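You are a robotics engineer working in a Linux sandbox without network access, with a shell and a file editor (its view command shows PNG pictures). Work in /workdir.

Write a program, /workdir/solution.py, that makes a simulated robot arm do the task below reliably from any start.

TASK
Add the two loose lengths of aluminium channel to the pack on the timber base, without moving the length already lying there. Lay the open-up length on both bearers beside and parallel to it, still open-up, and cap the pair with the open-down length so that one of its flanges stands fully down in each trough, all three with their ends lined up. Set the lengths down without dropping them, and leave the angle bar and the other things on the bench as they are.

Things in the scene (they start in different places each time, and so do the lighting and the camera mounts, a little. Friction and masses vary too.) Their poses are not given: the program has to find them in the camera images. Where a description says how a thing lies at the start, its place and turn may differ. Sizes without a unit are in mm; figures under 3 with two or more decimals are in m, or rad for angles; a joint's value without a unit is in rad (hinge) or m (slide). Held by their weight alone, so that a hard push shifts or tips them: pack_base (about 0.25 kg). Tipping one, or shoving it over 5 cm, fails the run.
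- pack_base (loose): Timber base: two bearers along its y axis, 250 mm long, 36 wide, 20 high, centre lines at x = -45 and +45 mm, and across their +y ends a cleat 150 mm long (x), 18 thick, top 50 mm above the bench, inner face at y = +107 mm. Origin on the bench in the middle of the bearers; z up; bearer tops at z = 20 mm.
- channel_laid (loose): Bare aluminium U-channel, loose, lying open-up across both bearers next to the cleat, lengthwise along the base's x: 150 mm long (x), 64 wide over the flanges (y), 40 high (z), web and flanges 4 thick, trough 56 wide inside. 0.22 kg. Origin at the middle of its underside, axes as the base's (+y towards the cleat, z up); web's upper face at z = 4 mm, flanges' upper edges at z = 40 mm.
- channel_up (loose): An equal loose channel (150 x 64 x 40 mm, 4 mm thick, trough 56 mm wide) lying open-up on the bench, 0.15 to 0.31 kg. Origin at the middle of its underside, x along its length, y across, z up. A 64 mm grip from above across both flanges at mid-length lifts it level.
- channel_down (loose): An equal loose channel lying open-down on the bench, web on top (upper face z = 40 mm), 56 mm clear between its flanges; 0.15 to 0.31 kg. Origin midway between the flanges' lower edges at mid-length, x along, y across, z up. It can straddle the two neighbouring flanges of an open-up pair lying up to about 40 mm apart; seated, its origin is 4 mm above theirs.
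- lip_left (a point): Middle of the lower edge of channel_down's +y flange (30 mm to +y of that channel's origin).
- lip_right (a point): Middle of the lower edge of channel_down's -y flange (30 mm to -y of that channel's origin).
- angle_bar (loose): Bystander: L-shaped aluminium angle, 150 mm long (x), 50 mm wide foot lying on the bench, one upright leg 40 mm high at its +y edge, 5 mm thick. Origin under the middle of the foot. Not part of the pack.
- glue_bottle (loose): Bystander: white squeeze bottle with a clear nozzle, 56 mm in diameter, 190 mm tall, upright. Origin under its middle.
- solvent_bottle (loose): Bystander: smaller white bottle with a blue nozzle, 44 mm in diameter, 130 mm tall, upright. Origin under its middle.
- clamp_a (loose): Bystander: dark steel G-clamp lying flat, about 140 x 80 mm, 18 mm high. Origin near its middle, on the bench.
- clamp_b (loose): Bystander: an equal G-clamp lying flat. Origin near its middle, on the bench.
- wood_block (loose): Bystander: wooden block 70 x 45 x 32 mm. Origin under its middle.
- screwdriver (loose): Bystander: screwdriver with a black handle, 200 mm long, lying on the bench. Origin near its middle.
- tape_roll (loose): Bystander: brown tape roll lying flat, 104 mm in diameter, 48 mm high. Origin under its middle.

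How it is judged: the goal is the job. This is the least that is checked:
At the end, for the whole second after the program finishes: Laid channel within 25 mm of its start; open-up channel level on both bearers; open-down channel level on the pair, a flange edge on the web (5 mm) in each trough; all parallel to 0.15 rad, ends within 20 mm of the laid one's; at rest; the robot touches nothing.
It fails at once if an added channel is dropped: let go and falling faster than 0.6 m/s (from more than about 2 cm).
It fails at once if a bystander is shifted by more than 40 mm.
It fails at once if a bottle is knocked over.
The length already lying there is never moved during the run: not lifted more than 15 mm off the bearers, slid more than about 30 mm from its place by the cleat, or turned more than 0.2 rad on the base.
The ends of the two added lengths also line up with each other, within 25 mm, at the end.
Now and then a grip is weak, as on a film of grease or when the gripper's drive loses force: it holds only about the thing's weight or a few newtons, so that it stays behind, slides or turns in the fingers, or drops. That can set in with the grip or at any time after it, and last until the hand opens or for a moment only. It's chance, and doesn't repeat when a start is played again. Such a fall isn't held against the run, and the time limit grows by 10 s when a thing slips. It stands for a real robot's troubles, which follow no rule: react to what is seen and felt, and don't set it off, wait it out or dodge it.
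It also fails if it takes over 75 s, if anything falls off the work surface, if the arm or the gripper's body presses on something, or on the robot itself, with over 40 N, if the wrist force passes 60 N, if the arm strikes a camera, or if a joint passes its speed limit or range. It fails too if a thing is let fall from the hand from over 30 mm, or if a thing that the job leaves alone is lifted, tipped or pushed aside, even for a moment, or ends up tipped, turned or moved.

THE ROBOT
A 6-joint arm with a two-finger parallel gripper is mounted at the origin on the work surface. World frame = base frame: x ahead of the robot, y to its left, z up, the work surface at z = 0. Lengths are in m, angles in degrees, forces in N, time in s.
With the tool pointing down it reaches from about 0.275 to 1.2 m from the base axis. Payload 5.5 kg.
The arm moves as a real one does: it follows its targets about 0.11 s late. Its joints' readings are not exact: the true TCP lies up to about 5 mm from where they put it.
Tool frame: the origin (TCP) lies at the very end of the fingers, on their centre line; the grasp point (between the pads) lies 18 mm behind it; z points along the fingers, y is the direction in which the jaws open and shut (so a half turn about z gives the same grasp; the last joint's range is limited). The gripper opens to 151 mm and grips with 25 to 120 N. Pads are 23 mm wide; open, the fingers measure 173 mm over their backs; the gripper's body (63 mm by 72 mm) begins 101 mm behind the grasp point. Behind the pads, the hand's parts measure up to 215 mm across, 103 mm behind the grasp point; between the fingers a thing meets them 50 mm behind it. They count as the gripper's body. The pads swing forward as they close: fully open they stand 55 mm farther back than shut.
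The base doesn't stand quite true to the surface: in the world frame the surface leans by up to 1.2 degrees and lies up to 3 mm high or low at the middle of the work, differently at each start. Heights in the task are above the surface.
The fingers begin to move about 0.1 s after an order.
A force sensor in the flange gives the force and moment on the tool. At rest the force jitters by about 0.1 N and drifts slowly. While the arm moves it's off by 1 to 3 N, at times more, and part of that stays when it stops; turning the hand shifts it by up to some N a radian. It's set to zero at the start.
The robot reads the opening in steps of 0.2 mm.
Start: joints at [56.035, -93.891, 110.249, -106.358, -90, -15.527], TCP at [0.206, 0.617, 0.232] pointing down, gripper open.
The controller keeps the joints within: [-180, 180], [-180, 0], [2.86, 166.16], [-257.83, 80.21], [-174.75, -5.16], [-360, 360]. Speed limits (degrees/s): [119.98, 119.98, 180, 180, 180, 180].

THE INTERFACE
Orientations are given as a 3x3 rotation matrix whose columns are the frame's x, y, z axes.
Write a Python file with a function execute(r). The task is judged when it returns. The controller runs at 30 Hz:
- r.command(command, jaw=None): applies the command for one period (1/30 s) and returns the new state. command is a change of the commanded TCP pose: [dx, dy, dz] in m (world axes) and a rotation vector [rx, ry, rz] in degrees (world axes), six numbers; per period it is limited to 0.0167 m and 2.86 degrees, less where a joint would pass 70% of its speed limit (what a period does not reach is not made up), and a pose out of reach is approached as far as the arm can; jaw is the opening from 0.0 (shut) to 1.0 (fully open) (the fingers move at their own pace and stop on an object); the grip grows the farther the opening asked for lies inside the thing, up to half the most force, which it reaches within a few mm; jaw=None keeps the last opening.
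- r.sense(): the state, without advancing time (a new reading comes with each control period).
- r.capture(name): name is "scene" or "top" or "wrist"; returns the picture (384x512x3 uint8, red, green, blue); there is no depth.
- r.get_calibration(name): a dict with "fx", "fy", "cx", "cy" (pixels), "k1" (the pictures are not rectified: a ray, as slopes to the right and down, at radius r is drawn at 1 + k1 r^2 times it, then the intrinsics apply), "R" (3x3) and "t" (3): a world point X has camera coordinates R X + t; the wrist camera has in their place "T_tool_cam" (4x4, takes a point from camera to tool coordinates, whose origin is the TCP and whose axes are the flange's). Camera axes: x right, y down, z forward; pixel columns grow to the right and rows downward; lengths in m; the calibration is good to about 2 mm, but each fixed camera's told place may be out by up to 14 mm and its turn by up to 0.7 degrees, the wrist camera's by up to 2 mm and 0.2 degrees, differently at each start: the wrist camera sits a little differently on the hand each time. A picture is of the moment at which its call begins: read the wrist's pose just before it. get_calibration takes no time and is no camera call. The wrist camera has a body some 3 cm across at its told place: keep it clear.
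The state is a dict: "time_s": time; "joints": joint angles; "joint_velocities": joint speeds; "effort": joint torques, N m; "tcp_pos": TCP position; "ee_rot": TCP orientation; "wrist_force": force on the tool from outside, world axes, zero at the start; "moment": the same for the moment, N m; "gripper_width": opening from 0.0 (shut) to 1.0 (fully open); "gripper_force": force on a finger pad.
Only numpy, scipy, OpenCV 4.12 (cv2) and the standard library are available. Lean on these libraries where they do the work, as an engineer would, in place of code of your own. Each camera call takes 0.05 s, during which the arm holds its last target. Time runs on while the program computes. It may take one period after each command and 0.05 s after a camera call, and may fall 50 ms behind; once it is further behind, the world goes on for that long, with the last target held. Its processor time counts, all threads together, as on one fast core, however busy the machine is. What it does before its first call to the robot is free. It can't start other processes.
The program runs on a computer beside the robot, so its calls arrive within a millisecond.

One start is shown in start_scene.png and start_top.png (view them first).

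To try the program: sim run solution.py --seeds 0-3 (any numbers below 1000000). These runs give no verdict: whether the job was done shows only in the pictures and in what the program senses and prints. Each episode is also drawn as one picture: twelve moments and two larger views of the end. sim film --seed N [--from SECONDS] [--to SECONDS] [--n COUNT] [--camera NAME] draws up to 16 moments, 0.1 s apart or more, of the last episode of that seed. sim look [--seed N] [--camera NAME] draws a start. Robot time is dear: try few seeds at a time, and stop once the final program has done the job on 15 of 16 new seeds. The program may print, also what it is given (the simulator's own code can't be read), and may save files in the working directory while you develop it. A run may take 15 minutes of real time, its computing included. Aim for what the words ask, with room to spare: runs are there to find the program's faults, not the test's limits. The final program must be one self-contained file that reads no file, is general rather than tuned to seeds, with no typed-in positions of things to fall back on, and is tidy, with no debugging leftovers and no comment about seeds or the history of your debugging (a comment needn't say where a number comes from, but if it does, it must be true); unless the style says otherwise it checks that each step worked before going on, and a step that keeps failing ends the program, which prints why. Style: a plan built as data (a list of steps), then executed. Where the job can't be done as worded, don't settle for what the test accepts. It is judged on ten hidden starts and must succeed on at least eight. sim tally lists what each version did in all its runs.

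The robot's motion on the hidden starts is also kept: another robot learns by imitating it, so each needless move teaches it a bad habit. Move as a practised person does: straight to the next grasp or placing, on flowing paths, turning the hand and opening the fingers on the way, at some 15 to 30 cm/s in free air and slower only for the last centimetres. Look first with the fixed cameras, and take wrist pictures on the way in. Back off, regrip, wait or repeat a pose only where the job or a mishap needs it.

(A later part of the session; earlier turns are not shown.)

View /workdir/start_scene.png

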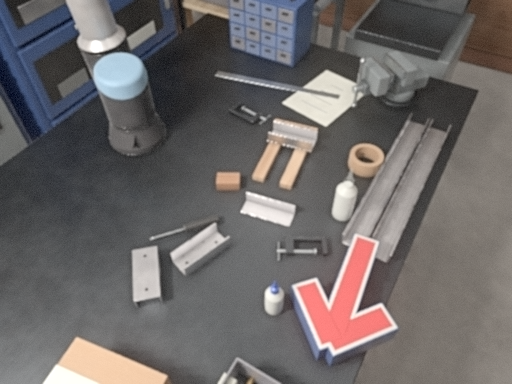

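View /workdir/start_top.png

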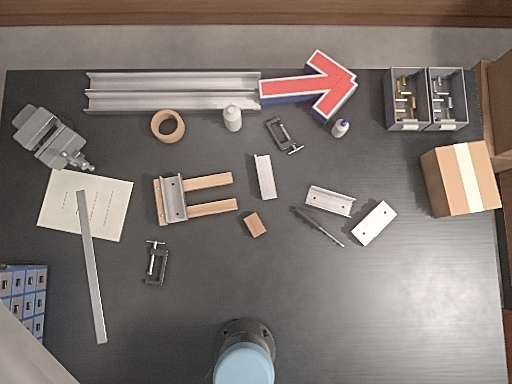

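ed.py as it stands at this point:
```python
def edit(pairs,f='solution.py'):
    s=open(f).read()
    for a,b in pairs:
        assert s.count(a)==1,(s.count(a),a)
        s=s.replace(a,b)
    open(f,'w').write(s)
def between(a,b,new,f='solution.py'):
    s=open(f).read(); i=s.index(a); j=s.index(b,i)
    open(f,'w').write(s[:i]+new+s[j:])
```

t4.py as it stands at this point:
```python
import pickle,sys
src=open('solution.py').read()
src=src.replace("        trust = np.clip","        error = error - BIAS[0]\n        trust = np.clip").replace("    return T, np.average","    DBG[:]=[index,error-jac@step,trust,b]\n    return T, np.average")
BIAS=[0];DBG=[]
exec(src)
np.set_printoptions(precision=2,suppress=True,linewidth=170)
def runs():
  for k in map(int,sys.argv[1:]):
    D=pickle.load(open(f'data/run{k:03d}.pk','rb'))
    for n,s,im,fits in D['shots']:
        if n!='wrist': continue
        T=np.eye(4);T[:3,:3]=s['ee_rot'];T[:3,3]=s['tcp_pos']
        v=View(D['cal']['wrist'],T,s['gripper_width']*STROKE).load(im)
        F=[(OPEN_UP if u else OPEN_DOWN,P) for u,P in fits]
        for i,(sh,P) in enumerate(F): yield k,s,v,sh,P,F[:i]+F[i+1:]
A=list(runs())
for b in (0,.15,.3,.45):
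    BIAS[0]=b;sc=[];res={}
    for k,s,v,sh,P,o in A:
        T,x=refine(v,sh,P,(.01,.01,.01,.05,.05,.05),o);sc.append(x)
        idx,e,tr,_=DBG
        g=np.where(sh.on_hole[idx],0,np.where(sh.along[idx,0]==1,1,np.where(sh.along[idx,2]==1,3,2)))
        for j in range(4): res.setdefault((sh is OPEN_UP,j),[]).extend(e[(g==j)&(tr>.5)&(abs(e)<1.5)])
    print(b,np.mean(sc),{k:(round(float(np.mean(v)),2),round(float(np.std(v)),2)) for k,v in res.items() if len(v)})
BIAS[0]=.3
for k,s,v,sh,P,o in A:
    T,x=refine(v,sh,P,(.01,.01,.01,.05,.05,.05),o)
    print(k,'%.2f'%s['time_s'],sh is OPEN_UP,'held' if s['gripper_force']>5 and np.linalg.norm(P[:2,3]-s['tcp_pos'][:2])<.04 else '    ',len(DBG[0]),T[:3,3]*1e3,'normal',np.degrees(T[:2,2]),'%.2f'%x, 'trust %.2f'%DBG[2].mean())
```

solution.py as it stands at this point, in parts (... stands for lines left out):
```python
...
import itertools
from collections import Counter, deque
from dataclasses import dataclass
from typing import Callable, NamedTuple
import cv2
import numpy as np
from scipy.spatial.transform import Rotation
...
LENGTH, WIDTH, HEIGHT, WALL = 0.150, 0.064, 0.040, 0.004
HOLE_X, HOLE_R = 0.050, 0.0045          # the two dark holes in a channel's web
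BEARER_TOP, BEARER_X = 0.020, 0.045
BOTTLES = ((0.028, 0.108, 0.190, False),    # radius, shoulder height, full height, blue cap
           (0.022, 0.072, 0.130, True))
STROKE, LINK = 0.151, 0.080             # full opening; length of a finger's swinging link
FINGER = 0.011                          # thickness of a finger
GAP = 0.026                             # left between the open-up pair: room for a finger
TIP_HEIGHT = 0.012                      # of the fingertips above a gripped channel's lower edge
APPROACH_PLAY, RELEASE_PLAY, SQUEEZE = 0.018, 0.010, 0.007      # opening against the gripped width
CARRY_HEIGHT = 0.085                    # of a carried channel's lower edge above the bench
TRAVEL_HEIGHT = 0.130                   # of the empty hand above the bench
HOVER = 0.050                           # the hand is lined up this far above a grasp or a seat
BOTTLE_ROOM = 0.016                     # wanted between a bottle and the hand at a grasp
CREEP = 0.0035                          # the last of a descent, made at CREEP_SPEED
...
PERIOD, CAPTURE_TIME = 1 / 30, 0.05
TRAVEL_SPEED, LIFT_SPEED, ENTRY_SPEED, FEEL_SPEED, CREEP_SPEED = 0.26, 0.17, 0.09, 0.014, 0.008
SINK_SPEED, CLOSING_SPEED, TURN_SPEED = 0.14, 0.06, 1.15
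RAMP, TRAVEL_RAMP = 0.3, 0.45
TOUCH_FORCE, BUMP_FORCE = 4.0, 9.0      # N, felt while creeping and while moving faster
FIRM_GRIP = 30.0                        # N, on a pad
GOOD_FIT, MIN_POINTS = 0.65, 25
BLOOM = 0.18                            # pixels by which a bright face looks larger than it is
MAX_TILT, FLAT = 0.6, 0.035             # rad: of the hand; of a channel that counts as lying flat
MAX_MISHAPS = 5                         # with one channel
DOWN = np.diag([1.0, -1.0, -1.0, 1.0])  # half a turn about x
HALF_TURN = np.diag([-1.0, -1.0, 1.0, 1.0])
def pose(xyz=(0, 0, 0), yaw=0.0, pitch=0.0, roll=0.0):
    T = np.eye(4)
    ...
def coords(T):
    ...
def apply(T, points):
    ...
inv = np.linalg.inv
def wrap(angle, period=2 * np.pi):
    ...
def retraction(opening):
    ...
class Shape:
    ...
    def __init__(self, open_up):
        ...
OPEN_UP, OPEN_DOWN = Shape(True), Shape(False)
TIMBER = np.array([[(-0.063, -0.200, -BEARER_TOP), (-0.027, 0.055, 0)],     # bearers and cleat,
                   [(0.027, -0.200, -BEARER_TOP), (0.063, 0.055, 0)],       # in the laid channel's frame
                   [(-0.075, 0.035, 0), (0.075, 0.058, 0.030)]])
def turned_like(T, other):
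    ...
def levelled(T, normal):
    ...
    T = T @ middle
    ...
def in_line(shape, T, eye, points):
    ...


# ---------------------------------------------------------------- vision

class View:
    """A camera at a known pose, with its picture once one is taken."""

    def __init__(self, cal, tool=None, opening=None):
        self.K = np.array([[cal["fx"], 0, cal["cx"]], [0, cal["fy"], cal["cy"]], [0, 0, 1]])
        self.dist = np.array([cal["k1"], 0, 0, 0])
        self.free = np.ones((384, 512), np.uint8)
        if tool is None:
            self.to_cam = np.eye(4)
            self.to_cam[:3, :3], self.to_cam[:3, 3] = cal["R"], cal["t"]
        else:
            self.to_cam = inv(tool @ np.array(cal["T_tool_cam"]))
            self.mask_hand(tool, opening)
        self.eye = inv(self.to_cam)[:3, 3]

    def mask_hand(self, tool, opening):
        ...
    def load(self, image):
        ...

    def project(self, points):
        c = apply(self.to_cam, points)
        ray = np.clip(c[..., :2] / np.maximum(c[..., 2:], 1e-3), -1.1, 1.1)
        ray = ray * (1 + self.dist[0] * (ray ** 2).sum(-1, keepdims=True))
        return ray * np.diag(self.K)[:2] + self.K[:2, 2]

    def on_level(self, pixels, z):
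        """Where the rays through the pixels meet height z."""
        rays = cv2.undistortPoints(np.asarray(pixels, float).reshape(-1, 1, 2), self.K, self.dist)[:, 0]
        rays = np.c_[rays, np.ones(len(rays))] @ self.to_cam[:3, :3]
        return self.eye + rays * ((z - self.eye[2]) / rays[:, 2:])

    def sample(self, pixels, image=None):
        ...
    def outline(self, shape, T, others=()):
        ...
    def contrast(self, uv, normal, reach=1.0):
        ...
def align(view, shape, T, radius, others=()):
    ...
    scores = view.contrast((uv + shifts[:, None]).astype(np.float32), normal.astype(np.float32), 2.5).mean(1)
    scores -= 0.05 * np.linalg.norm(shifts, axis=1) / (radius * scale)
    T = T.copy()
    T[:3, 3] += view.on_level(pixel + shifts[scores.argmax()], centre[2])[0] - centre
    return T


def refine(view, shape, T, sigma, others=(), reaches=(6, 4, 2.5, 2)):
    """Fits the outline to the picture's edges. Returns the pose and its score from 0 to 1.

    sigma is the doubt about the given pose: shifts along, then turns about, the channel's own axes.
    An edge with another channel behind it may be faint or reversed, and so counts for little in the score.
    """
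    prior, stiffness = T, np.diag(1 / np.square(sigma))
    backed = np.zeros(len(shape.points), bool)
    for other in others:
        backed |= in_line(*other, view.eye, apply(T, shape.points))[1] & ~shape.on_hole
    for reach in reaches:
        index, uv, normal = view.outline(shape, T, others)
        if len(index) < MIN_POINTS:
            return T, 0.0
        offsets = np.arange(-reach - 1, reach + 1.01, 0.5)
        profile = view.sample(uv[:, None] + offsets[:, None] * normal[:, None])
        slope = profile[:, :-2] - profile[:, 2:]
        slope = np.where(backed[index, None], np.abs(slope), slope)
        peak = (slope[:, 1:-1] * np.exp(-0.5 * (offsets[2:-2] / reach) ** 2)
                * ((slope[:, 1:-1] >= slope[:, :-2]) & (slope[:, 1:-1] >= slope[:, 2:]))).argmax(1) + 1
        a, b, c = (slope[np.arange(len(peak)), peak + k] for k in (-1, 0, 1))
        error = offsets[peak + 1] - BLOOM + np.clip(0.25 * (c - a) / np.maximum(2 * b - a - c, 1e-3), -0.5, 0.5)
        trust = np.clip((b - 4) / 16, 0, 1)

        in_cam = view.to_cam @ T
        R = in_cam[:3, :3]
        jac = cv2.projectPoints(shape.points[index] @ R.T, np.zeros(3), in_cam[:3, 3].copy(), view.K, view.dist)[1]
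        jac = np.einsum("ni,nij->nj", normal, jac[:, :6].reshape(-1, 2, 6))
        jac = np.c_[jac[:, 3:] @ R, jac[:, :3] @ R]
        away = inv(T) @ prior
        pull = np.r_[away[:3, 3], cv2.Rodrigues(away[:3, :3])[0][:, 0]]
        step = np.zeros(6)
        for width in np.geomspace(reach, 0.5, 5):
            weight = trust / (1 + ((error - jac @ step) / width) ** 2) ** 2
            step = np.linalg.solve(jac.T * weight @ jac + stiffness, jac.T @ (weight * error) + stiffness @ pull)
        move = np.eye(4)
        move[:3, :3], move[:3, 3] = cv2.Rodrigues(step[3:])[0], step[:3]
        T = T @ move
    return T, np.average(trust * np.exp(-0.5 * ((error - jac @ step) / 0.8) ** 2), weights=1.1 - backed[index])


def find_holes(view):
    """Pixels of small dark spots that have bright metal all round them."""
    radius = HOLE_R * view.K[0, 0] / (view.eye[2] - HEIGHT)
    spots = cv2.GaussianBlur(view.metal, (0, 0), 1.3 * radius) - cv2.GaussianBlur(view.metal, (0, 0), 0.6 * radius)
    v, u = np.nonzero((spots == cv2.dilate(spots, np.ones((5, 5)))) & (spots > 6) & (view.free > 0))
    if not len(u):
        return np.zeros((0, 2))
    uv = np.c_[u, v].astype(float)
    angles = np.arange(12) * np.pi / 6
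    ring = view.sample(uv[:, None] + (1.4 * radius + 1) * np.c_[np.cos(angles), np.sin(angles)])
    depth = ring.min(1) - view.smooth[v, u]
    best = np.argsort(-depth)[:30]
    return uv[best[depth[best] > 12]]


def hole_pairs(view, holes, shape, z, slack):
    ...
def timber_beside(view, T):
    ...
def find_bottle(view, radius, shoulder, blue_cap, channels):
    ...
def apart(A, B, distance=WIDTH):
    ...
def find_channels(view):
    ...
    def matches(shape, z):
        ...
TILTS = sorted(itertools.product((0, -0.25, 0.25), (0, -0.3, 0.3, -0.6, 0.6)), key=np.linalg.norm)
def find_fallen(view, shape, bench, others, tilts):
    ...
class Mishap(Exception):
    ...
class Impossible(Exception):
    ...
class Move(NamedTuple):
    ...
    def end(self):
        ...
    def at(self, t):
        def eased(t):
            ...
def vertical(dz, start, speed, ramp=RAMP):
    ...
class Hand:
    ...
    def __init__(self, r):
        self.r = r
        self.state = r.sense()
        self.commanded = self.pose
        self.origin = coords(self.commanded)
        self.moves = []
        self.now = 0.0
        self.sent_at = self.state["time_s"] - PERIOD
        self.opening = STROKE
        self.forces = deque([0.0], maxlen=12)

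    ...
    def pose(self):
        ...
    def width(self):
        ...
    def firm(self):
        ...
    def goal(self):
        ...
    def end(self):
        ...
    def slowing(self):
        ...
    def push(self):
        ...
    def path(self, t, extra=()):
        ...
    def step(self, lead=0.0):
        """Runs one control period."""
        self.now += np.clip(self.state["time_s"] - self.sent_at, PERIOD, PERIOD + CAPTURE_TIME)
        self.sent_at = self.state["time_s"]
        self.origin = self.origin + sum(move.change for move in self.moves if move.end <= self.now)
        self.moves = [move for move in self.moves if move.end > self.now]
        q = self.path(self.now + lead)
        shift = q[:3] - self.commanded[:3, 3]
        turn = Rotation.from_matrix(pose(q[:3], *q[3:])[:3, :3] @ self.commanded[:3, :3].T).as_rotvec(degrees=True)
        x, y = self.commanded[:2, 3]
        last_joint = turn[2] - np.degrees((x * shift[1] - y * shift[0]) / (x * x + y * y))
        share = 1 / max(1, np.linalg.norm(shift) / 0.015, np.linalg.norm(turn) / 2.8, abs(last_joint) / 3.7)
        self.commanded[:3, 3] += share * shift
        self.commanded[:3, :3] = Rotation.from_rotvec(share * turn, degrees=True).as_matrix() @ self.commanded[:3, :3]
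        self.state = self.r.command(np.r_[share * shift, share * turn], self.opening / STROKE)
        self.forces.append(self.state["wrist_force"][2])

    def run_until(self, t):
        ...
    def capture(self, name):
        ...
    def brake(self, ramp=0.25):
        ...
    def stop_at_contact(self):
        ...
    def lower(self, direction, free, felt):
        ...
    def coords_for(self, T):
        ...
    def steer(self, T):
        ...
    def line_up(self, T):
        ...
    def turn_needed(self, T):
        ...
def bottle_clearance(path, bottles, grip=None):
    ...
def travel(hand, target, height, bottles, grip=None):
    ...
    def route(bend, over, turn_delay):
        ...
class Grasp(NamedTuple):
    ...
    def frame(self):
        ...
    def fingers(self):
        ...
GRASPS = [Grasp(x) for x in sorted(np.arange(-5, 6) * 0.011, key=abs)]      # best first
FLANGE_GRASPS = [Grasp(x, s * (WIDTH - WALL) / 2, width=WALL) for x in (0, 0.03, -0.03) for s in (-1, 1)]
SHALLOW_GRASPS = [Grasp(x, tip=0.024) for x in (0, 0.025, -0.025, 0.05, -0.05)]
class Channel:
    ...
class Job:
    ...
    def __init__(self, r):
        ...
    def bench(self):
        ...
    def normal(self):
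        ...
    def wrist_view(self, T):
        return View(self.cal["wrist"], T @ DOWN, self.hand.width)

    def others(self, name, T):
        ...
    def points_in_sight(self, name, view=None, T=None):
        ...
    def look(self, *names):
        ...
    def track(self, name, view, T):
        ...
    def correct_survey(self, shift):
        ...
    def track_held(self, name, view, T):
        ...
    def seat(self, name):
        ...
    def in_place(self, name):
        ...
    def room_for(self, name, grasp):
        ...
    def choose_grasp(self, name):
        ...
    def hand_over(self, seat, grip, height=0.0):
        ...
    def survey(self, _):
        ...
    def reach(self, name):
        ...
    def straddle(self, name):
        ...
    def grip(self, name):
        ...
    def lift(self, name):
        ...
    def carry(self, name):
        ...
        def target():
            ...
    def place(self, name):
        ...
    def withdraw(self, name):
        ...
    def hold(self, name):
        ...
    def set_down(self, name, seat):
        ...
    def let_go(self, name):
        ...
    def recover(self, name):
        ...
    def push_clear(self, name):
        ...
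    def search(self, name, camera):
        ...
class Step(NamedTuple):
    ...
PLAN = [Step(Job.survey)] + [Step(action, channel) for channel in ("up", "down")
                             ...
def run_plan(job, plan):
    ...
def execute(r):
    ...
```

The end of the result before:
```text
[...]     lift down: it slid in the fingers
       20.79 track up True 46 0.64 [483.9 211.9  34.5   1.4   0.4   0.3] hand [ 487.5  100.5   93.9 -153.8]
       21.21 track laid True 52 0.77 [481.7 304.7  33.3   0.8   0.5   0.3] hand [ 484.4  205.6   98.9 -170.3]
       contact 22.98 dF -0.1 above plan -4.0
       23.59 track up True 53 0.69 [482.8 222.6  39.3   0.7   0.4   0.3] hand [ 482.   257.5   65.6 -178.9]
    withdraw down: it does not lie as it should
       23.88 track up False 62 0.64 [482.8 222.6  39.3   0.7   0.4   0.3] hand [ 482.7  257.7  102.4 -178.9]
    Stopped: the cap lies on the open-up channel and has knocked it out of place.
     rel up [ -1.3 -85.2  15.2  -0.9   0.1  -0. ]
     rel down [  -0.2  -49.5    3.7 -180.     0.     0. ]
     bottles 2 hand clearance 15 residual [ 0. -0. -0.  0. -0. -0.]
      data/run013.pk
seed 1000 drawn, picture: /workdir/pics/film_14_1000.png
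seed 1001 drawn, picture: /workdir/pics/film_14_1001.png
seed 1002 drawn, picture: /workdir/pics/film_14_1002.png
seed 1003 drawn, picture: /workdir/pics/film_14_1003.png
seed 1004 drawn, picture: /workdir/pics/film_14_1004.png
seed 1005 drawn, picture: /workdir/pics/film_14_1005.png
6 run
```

```bash
cd /workdir; python3 show.py 11; cp m.png ma.png; python3 show.py 13
```

View /workdir/ma.png

View /workdir/m.png

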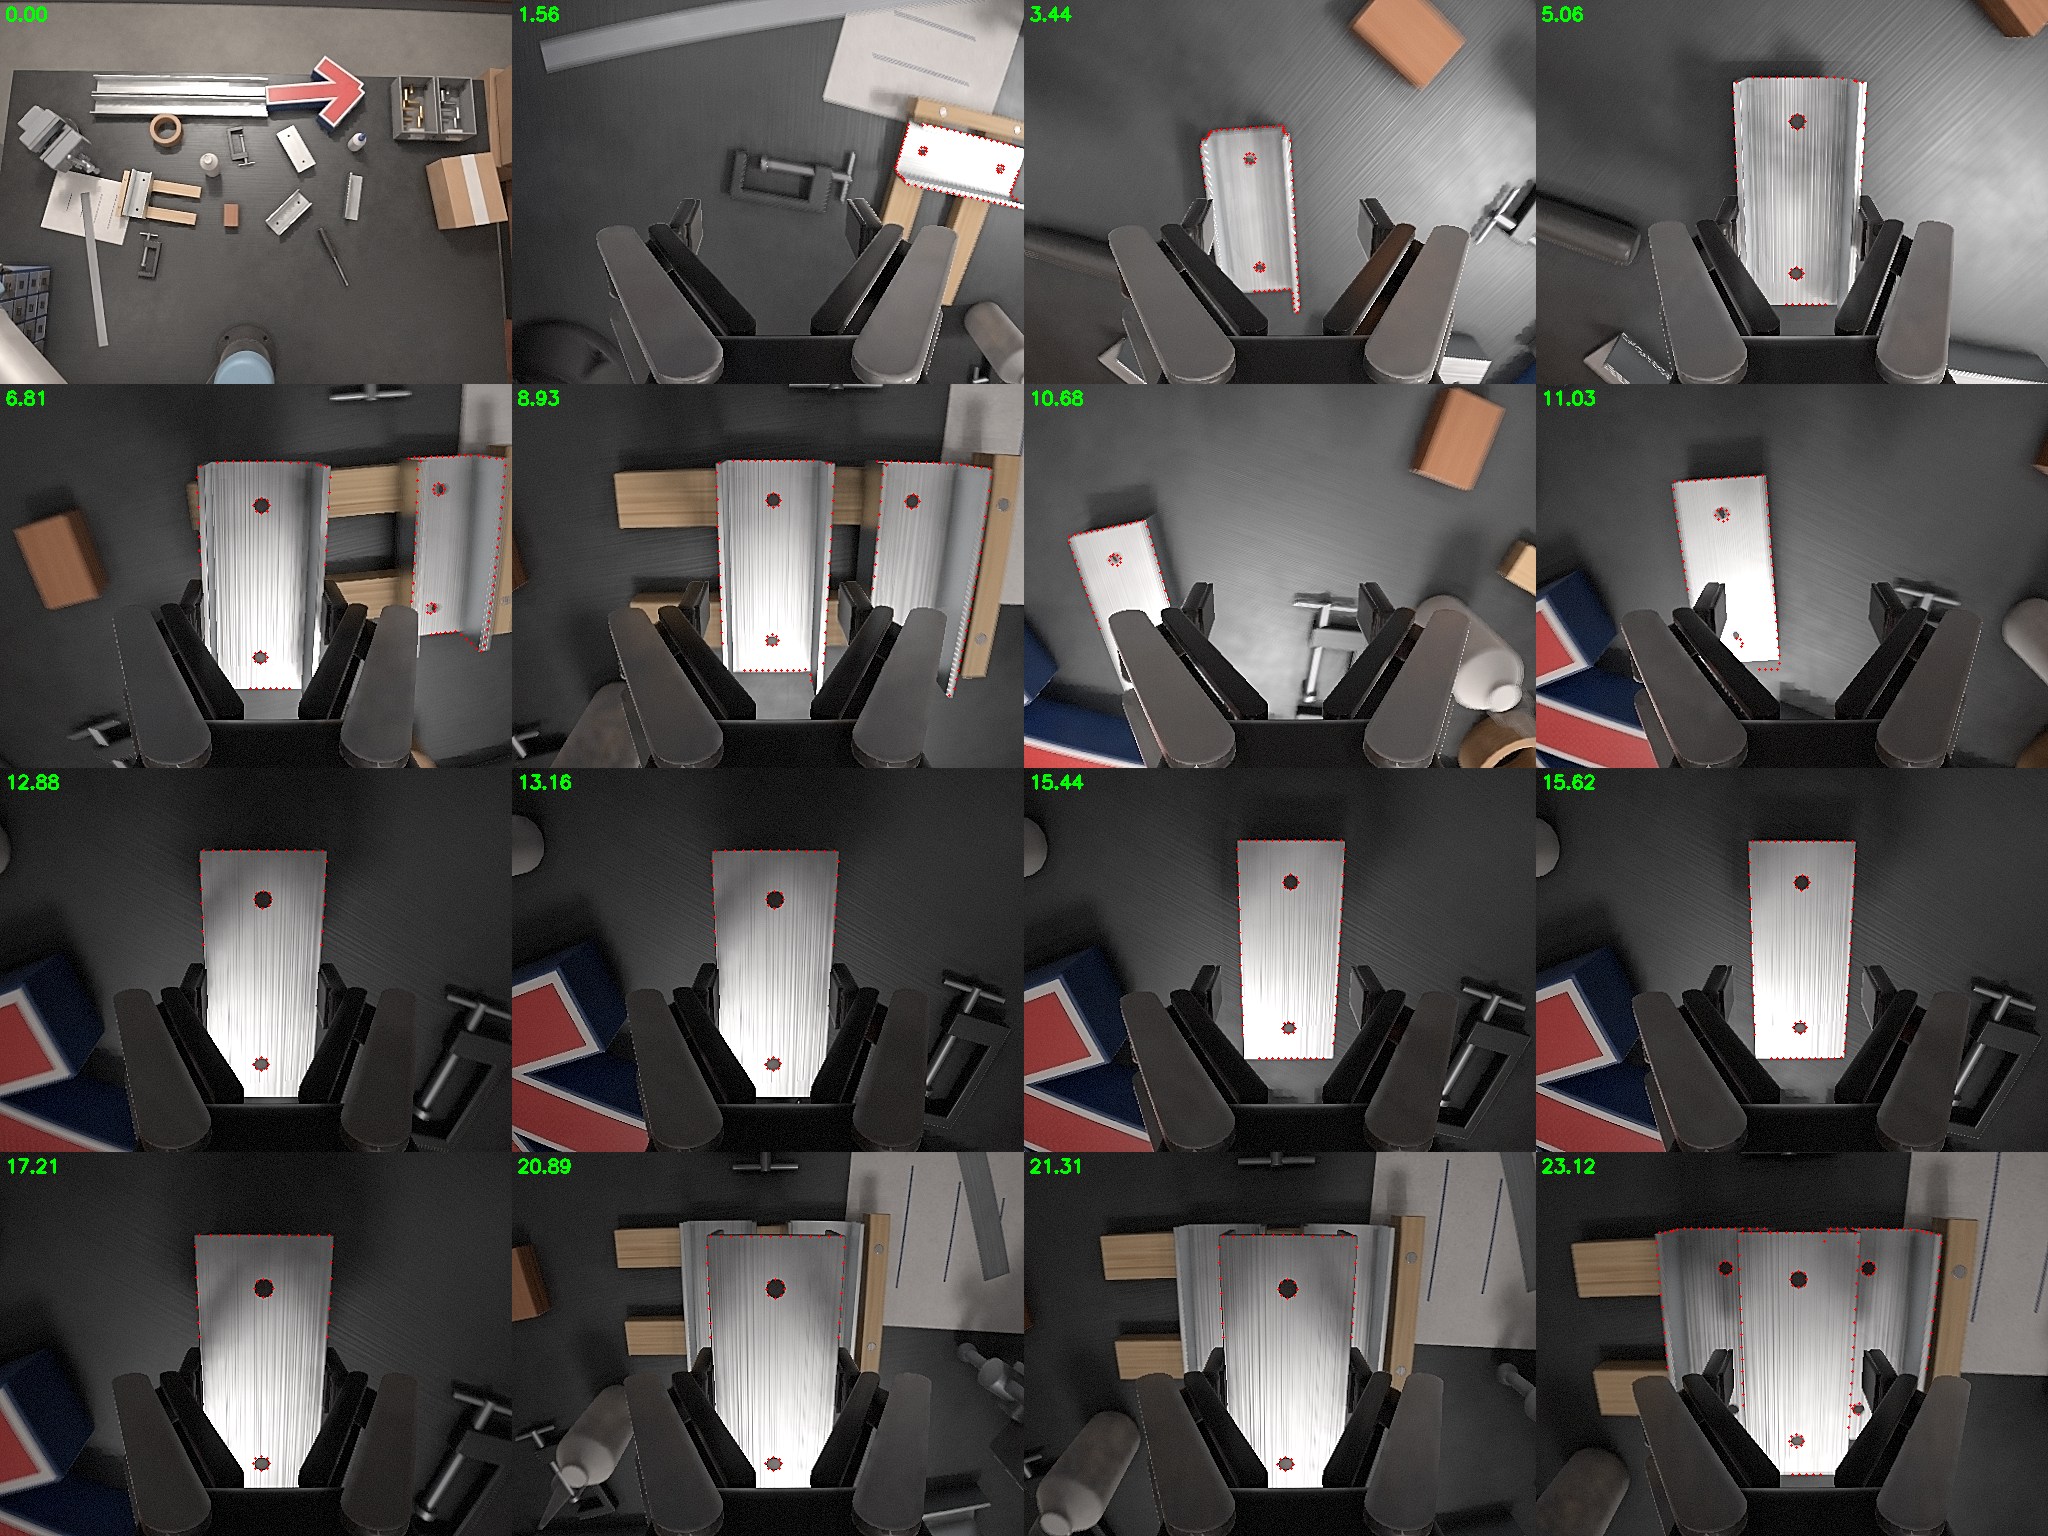

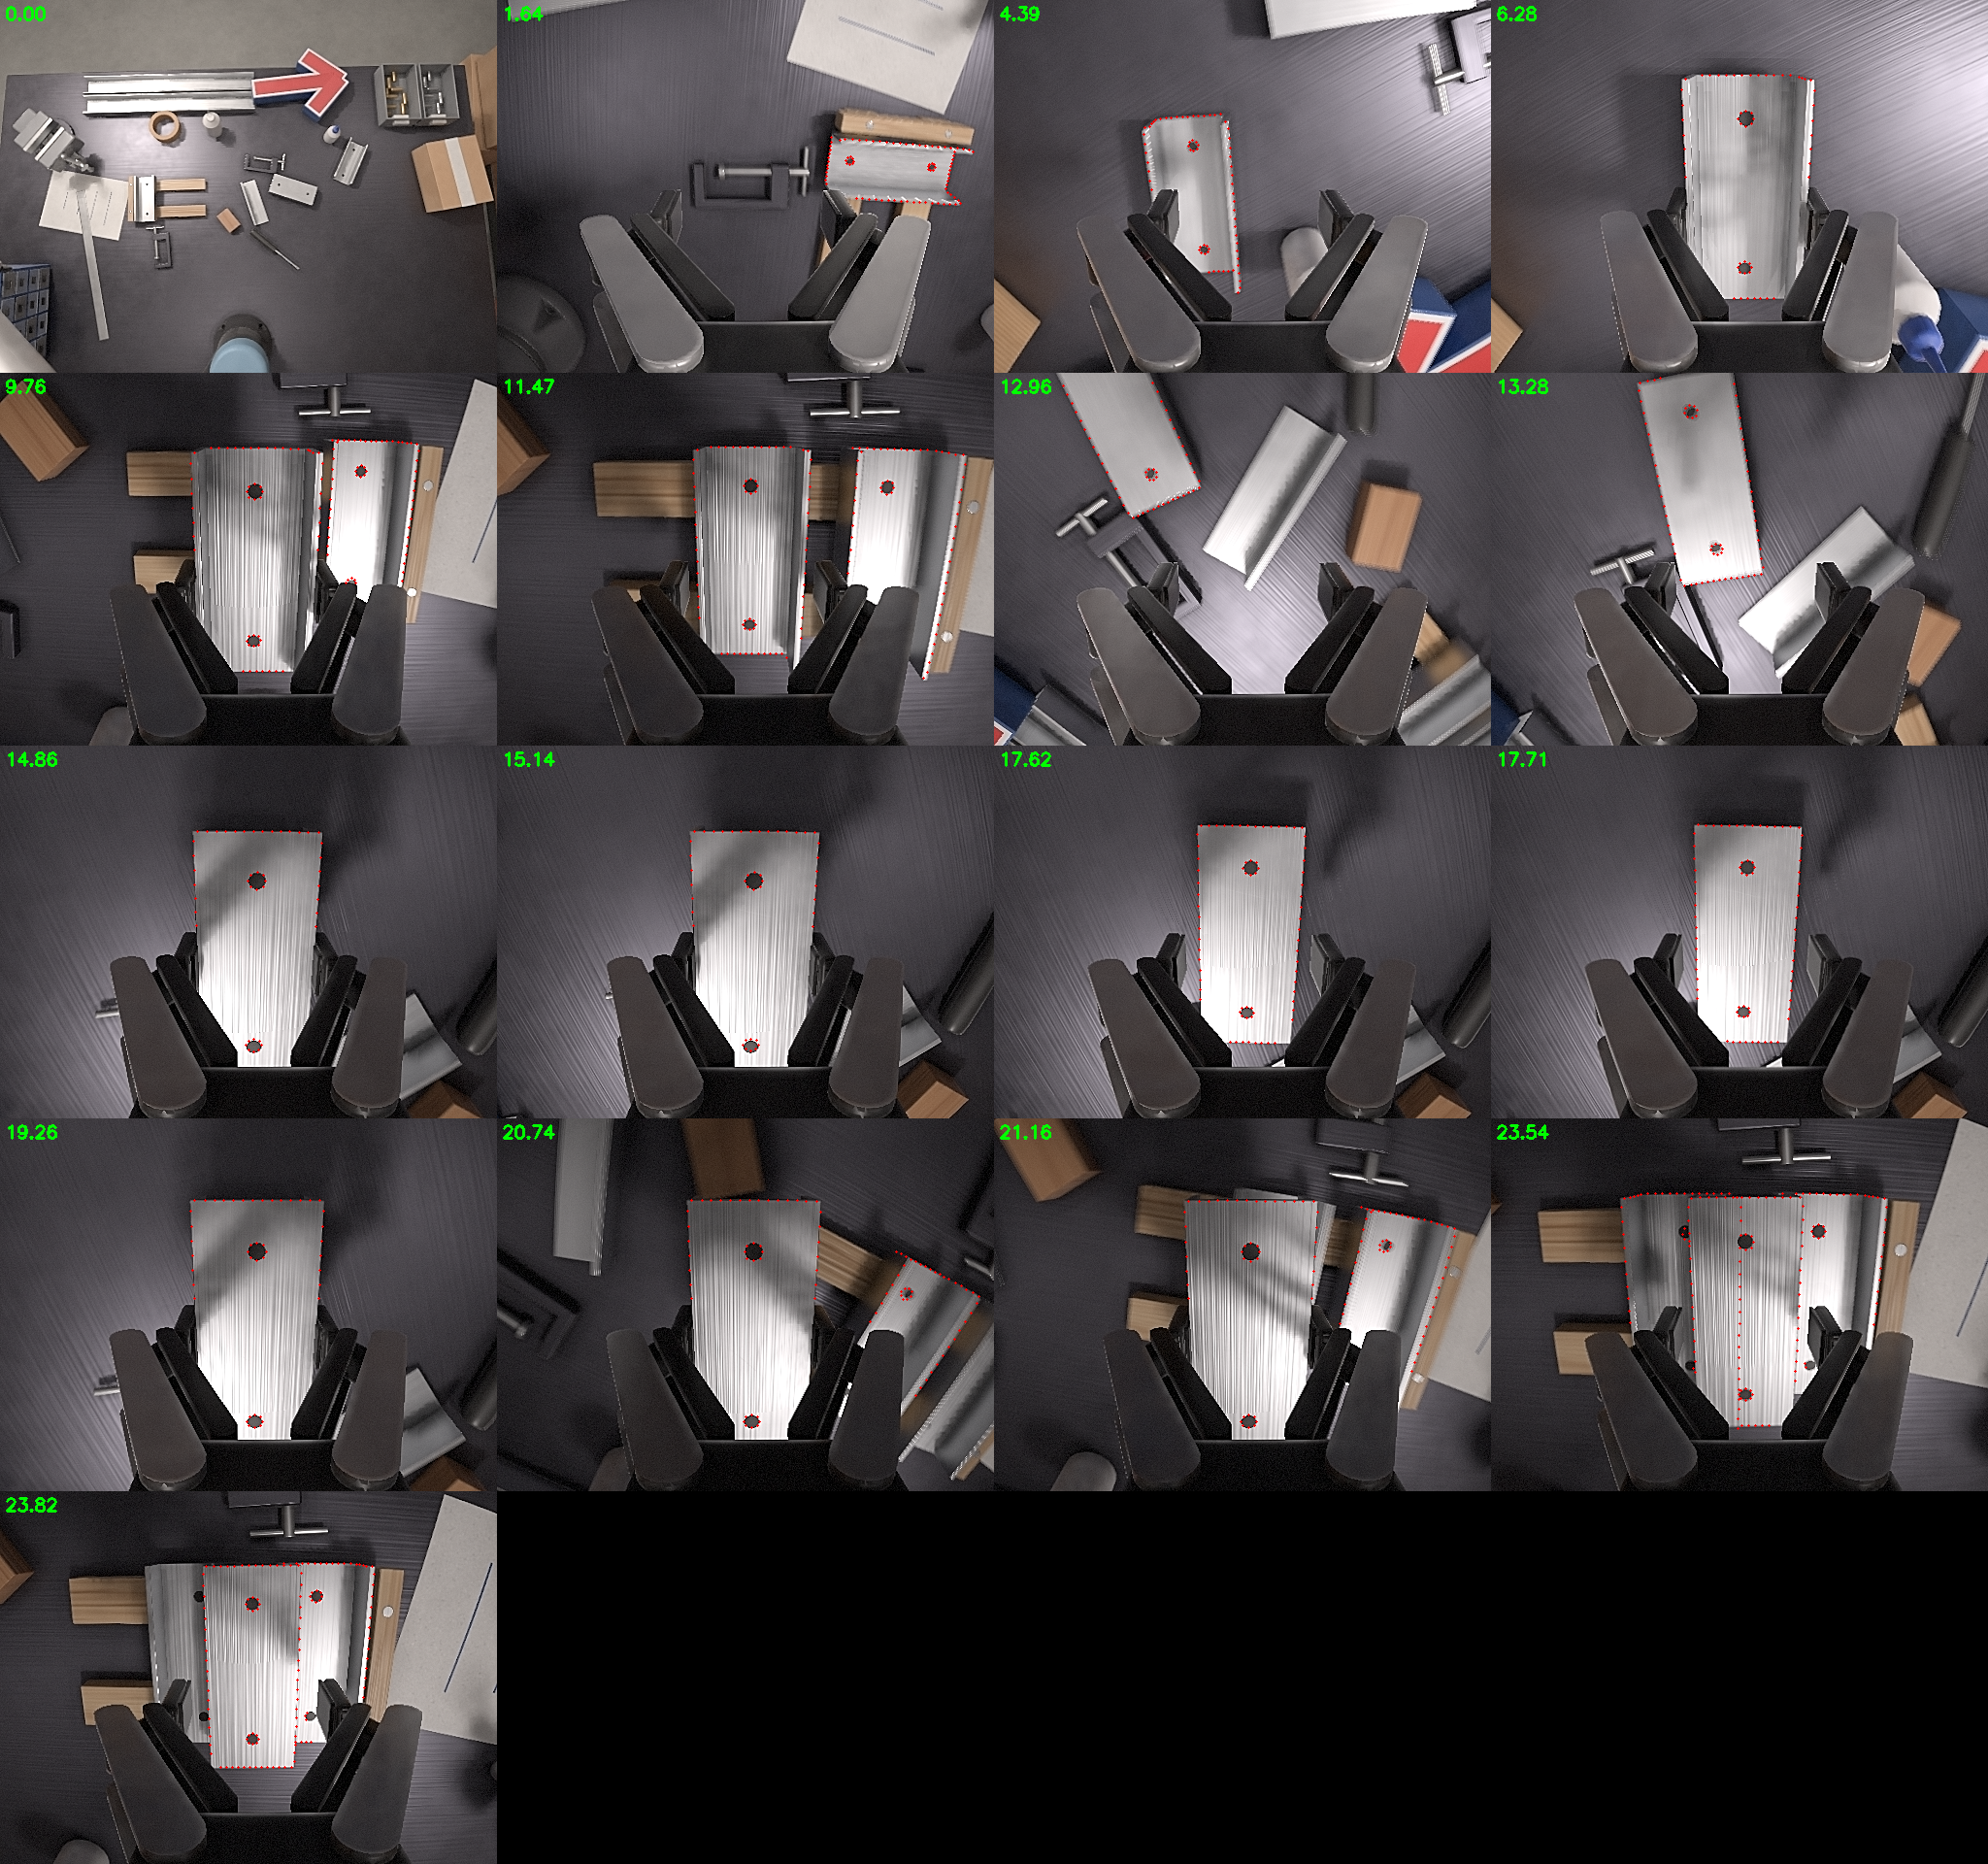

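```bash
cd /workdir; python3 - <<'E'
from ed import *
between("def refine(","def find_holes",'''def refine(view, shape, T, sigma, others=(), reaches=(6, 4, 2.5, 2), held=False):
    """Fits the outline to the picture's edges. Returns the pose and its score from 0 to 1.

    sigma is the doubt about the given pose: shifts along, then turns about, the channel's own axes.
    The camera's motion smears a bright face outwards; by how much is fitted as a seventh unknown.
    An edge with another channel behind it may be faint or reversed, and so counts for little in the score.
    """
    prior, stiffness = T, np.diag(1 / np.square([*sigma, 0.006]))
    swelling = 0.004            # s of the picture's motion
    backed = np.zeros(len(shape.points), bool)
    for other in others:
        backed |= in_line(*other, view.eye, apply(T, shape.points))[1] & ~shape.on_hole
    for reach in reaches:
        index, uv, normal = view.outline(shape, T, others)
        if len(index) < MIN_POINTS:
            return T, 0.0
        smear = np.abs((view.flow(apply(T, shape.points[index])) * normal).sum(1)) * (not held)
        spread = np.hypot(1, 0.006 * smear)
        offsets = np.arange(-reach - 1, reach + 1.01, 0.5)
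        profile = view.sample(uv[:, None] + (offsets + BLOOM + swelling * smear[:, None])[..., None] * normal[:, None])
        slope = profile[:, :-2] - profile[:, 2:]
        slope = np.where(backed[index, None], np.abs(slope), slope)
        peak = (slope[:, 1:-1] * np.exp(-0.5 * (offsets[2:-2] / reach) ** 2)
                * ((slope[:, 1:-1] >= slope[:, :-2]) & (slope[:, 1:-1] >= slope[:, 2:]))).argmax(1) + 1
        a, b, c = (slope[np.arange(len(peak)), peak + k] for k in (-1, 0, 1))
        error = (offsets[peak + 1] + np.clip(0.25 * (c - a) / np.maximum(2 * b - a - c, 1e-3), -0.5, 0.5)) / spread
        trust = np.clip((b * spread - 4) / 16, 0, 1)

        in_cam = view.to_cam @ T
        R = in_cam[:3, :3]
        jac = cv2.projectPoints(shape.points[index] @ R.T, np.zeros(3), in_cam[:3, 3].copy(), view.K, view.dist)[1]
        jac = np.einsum("ni,nij->nj", normal, jac[:, :6].reshape(-1, 2, 6))
        jac = np.c_[jac[:, 3:] @ R, jac[:, :3] @ R, smear] / spread[:, None]
        away = inv(T) @ prior
        pull = np.r_[away[:3, 3], cv2.Rodrigues(away[:3, :3])[0][:, 0], 0.004 - swelling]
        step = np.zeros(7)
        for width in np.geomspace(reach, 0.5, 5):
            weight = trust / (1 + ((error - jac @ step) / width) ** 2) ** 2
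            step = np.linalg.solve(jac.T * weight @ jac + stiffness, jac.T @ (weight * error) + stiffness @ pull)
        move = np.eye(4)
        move[:3, :3], move[:3, 3] = cv2.Rodrigues(step[3:6])[0], step[:3]
        T, swelling = T @ move, swelling + step[6]
    return T, np.average(trust * np.exp(-0.5 * ((error - jac @ step) / 0.8) ** 2), weights=1.1 - backed[index])


''')
edit([
("    def __init__(self, cal, tool=None, opening=None):\n","    def __init__(self, cal, tool=None, opening=None, drift=np.eye(4)):\n        self.drift = drift          # how the world has moved past the camera in the last period\n"),
("    def on_level(self","    def flow(self, points):\n        \"\"\"How fast the points move across the picture, in pixels a second.\"\"\"\n        return (self.project(apply(self.drift, points)) - self.project(points)) / PERIOD\n\n    def on_level(self"),
("T @ DOWN, self.hand.width)","T @ DOWN, self.hand.width, self.hand.drift)"),
("        self.state = self.r.command(np.r_[share * shift, share * turn], self.opening / STROKE)\n","        before = self.pose\n        self.state = self.r.command(np.r_[share * shift, share * turn], self.opening / STROKE)\n        self.drift = before @ inv(self.pose)\n"),
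("        self.moves = []\n        self.now","        self.drift = np.eye(4)\n        self.moves = []\n        self.now"),
])
E
cat > t7.py <<'E'
import pickle,sys
src=open('solution.py').read().replace("    return T, np.average","    DBG[:]=[swelling,np.mean(smear)]\n    return T, np.average")
DBG=[];exec(src)
np.set_printoptions(precision=1,suppress=True,linewidth=170)
def P_(s): T=np.eye(4);T[:3,:3]=s['ee_rot'];T[:3,3]=s['tcp_pos'];return T
for k in map(int,sys.argv[1:]):
    D=pickle.load(open(f'data/run{k:03d}.pk','rb'));L=D['log'];ts=np.array([l[2]['time_s'] for l in L]);rows=[]
    for n,s,im,fits in D['shots']:
        if n!='wrist': continue
        i=np.abs(ts-s['time_s']).argmin();T=P_(s);dr=P_(L[i-1][2])@inv(T)
        v=View(D['cal']['wrist'],T,s['gripper_width']*STROKE,dr).load(im)
        F=[(OPEN_UP if u else OPEN_DOWN,P) for u,P in fits]
        for j,(sh,P) in enumerate(F):
            held=s['gripper_force']>5 and np.linalg.norm((P-T)[:2,3])<.012
            if held and P[2,3]>.05: continue
            o=F[:j]+F[j+1:];Q=P.copy()
            if not held: Q[2,3]=0.0 if P[1,3]<.1 else (.02 if sh is OPEN_UP else .024); Q=align(v,sh,Q,.015,o)
            R,x=refine(v,sh,Q,(.01,.01,.006,.04,.04,.05),o,held=held)
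            if held: R[2,3]-=T[2,3]-min(l[2]['tcp_pos'][2] for l in L[max(i-20,0):i])
            rows.append((round(P[1,3]*20),s['time_s'],'held' if held else '    ',P[:3,3]*1e3,R[:3,3]*1e3,np.degrees(R[:2,2]),round(x,2),round(DBG[0]*1e3,1),round(DBG[1]),(T-P_(L[i-1][2]))[:3,3]*3e4))
    print(k)
    for r in sorted(rows,key=lambda r:r[:2]): print('  %.1f'%r[1],*r[2:])
E
python3 t7.py 11 13 8 9
```

```text
11
  3.4      [ 458.8 -137.7    9.4] [ 460.2 -140.1    3.6] [-0.1  1.3] 0.9 6.0 159 [  81.8 -240.9 -140.3]
  5.1 held [ 458.4 -137.2   28.6] [ 458.5 -137.3    2.8] [0.  1.2] 0.96 4.0 0 [  2.8  -1.9 160.4]
  10.7      [ 665.1 -154.2   27.5] [ 674.9 -162.9    2.1] [-0.3  1.4] 0.94 10.0 218 [ 172.9 -196.1   -4. ]
  11.0      [ 670.  -159.7   19.8] [ 673.5 -161.4    1.5] [-0.2  0.4] 0.96 10.0 184 [ 141.6 -166.6  -71.9]
  12.9 held [ 670.  -159.1   27.9] [ 670.7 -159.     2.4] [-1.   0.6] 0.92 4.0 0 [  2.9  -1.4 160.8]
  15.4      [ 665.9 -158.8    3.4] [ 666.6 -158.7    2.2] [-1.2  0.8] 0.93 3.7 10 [ 0.5 -0.  34.6]
  15.6      [ 666.1 -158.8    2.9] [ 666.9 -159.     2.1] [-1.5  1.3] 0.92 3.6 6 [-5.8  2.1 -0.6]
  17.2 held [ 665.3 -158.5   27.8] [ 665.5 -158.3    2.6] [-0.6  0.5] 0.89 4.0 0 [  2.8  -1.3 160.8]
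  8.9      [500.1 263.8  21.1] [500.3 263.6  20.4] [-1.5  1.3] 0.91 4.1 47 [  3.    0.7 160.5]
  23.1      [500.  262.9  19.7] [500.2 262.7  19.7] [-1.   1.5] 0.88 3.4 43 [  3.1   1.  160.7]
  23.1      [508.7 307.5  24.1] [509.  307.5  22.7] [-2.7  1.8] 0.85 5.2 53 [  3.1   1.  160.7]
  1.6      [512.1 351.3  27.7] [516.2 348.6  19.5] [-0.1  1.3] 0.9 6.5 116 [  84.2 -246.7    0.1]
  6.8      [513.9 352.6  20. ] [514.1 353.   19.4] [0.  1.2] 0.85 2.9 199 [ 73.9 243.3  -0.9]
  8.9      [514.  353.4  20.2] [514.1 352.9  20.5] [-0.6  1.1] 0.94 2.9 77 [  3.    0.7 160.5]
  23.1      [514.1 352.9  20.7] [514.1 352.9  21.1] [-0.4  0.2] 0.84 2.8 51 [  3.1   1.  160.7]
13
  4.4      [ 589.4 -387.8   -3.7] [ 589.9 -388.6   -5. ] [ 1.  -0.2] 0.96 4.1 174 [  87.6 -238.4 -140.4]
  6.3 held [ 588.6 -386.3   19.7] [ 588.7 -386.3   -5.6] [ 0.6 -0. ] 0.88 4.0 0 [  2.3  -2.4 161. ]
  13.0      [ 495.7 -186.7    6.4] [ 496.9 -187.8   -1.3] [1.  0.1] 0.97 6.0 225 [  10.  -261.4  -49.3]
  13.3      [ 495.5 -188.1    3.7] [ 496.  -187.7   -2.3] [ 1.1 -0.1] 0.95 6.1 230 [   5.2 -257.3 -100.4]
  14.9 held [ 495.4 -185.1   22. ] [ 495.5 -184.1   -2.8] [ 0.3 -1.3] 0.94 4.0 0 [  2.5  -1.9 160.2]
  15.1 held [ 495.9 -185.4   49. ] [ 496.1 -184.3   -3. ] [ 0.1 -1.4] 0.94 4.0 0 [-3.1  2.3  8.6]
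  17.6      [ 495.2 -188.    -1.7] [ 495.2 -187.1   -3. ] [ 0.6 -1.2] 0.92 3.6 9 [-0.3  0.4 30.1]
  17.7      [ 495.3 -188.    -1.9] [ 495.5 -187.2   -3.1] [ 0.2 -1.1] 0.95 3.5 12 [-4.4  3.7 24.3]
  19.3 held [ 494.4 -187.3   23. ] [ 494.5 -186.7   -2.5] [ 0.4 -1.1] 0.94 4.0 0 [  2.5  -1.9 160.3]
  11.5      [483.7 218.5  24.7] [483.9 218.5  23. ] [-0.6 -0.2] 0.93 2.0 49 [  3.4   0.4 160.6]
  20.7      [483.9 211.9  34.5] [484.4 221.8  19.3] [-0.2 -0.4] 0.95 7.0 250 [ -7.1 260.4   0.3]
  23.5      [482.8 222.6  39.3] [483.9 218.3  23.1] [-0.4 -0.1] 0.88 3.9 41 [  3.2   0.5 160.4]
  23.5      [482.7 258.6  29.8] [483.2 258.8  28.5] [-0.1 -0.5] 0.89 4.4 50 [  3.2   0.5 160.4]
  23.8      [482.8 258.5  28.1] [483.2 258.3  27.1] [-0.1 -0.2] 0.92 3.8 15 [ 1.1  0.2 53.2]
  1.6      [483.9 308.1  27.4] [485.7 306.9  23. ] [-0.2 -0.1] 0.9 4.2 125 [  89.5 -244.8   -1. ]
  9.8      [481.6 308.7  20. ] [481.8 308.8  19.7] [-0.7 -0. ] 0.91 2.3 39 [  -0.4    1.3 -140.5]
  11.5      [481.6 309.   23.4] [481.7 310.   21.6] [ 0.4 -0.5] 0.93 2.1 79 [  3.4   0.4 160.6]
  21.2      [481.7 304.7  33.3] [482.5 311.5  19.3] [-0.2 -0.4] 0.96 6.6 251 [ -7.1 251.   10.2]
  23.5      [481.6 308.9  23.7] [481.8 309.2  22.4] [ 0.1 -0.2] 0.91 2.3 47 [  3.2   0.5 160.4]
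  23.8      [481.6 308.   24.6] [481.7 308.4  23.9] [ 0.1 -1. ] 0.95 3.5 15 [ 1.1  0.2 53.2]
8
  4.1      [ 532.9 -317.8    4.7] [ 533.2 -318.5    3.3] [-1.   1.5] 0.98 0.6 194 [  86.5 -239.3 -140.3]
  5.9 held [ 532.1 -317.2   29.7] [ 532.4 -317.3    3.5] [-0.8  1.3] 0.93 4.0 0 [  2.5  -2.3 160.7]
  10.8      [ 449.6 -115.8    1.3] [ 449.7 -116.5    0.2] [-0.9  1.3] 0.98 0.9 208 [-101.4 -217.1   -4.2]
  11.2      [ 448.9 -116.3    0.8] [ 449.  -116.7   -0.6] [-0.9  1. ] 0.99 1.1 209 [-101.9 -217.5 -119.1]
  12.7 held [ 449.  -116.2   24.7] [ 449.2 -116.6   -0.6] [-1.1  1.5] 0.97 4.0 0 [  2.8  -1.9 160.2]
  9.7      [578.3 161.2  16. ] [578.6 161.1  14.6] [-1.7  1.2] 0.91 2.2 50 [  2.9   0.1 160.4]
  13.8      [578.6 161.   15.2] [578.2 160.7  16. ] [-0.8  1.2] 0.98 -0.6 263 [ 93.4 242.8  -0.3]
  15.7      [578.8 160.6  14. ] [578.6 161.   16.4] [-1.   2.2] 0.93 2.6 46 [  3.2   0.3 160.8]
  15.7      [574.9 205.5  19.8] [575.4 204.8  19.1] [-1.6  2.3] 0.93 1.2 52 [  3.2   0.3 160.8]
  7.9      [570.5 250.7  12.2] [570.4 249.2  14.7] [-0.7  1.1] 0.95 -1.6 198 [ 23.6 250.8  -1. ]
  9.7      [570.6 251.4  11.3] [570.5 250.7  12.5] [-0.6  1.3] 0.95 -0.6 76 [  2.9   0.1 160.4]
  14.2      [571.2 250.9  11.4] [570.7 249.7  14.8] [-0.7  1.5] 0.95 -1.1 228 [ 91.5 237.8  -0.1]
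  15.7      [570.7 250.1  14.8] [570.5 250.1  16.1] [-0.4  0.1] 0.97 1.0 50 [  3.2   0.3 160.8]
9
  9.5      [ 520.9 -401.7   -1.2] [ 520.8 -401.1   -0.7] [-0.2 -0.5] 0.98 0.4 204 [  13.6 -261.8  -18.9]
  9.8      [ 520.4 -401.2   -1.3] [ 520.3 -401.1   -1.8] [ 0.  -0.2] 0.98 0.6 224 [   1.3 -254.2 -148.8]
  11.4 held [ 520.  -400.1   22.8] [ 520.1 -399.9   -2.4] [-0.3 -0.4] 0.96 4.0 0 [  2.1  -2.6 160.8]
  2.9      [636.  -61.5   1.5] [636.2 -61.9   1. ] [-0.   0.2] 0.98 0.8 97 [ 141.9 -218.6 -140.2]
  3.3      [635.7 -61.5  -0.4] [635.8 -61.7  -0.9] [-0.2  0.2] 0.92 0.3 128 [ 135.7 -219.  -141.6]
  4.8 held [634.9 -60.3  24.4] [634.9 -60.4  -0.8] [-0.2  0.2] 0.93 4.0 0 [  3.4  -1.1 160.9]
  7.6      [497.8 119.3  21.4] [497.9 119.3  20.6] [-0.6  0. ] 0.93 3.0 50 [  3.1  -0.2 160.4]
  13.3      [497.4 119.4  19.4] [497.3 119.1  20.1] [-0.1  0.2] 0.92 -0.0 230 [-13.5 260.6  -0.3]
  15.2      [497.9 119.2  22. ] [498.  118.9  21.3] [-0.1  0.3] 0.95 3.0 43 [  3.2   0.2 160.5]
  15.2      [492.8 164.3  26.4] [493.5 164.3  25.4] [-1.1  0. ] 0.92 -0.3 52 [  3.2   0.2 160.5]
  2.2      [488.1 206.1  21.6] [488. 206.  22.] [-0.1  0.2] 0.97 -0.3 168 [ 143.7 -218.4  -19.6]
  5.9      [487.6 208.9  20.3] [487.4 208.7  20.7] [-0.5  0.1] 0.93 -0.4 299 [-155.1  202.8   -1.1]
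  7.6      [487.6 209.9  20.4] [487.7 210.1  19.9] [-0.3 -0. ] 0.92 1.2 79 [  3.1  -0.2 160.4]
  13.7      [487.7 209.4  20.4] [487.8 208.9  21.4] [-0.3  0.2] 0.93 -0.2 225 [-12.9 255.1  -0.8]
  15.2      [487.9 209.1  22.6] [487.9 209.2  22.5] [-0.3 -0.5] 0.86 1.3 52 [  3.2   0.2 160.5]
```

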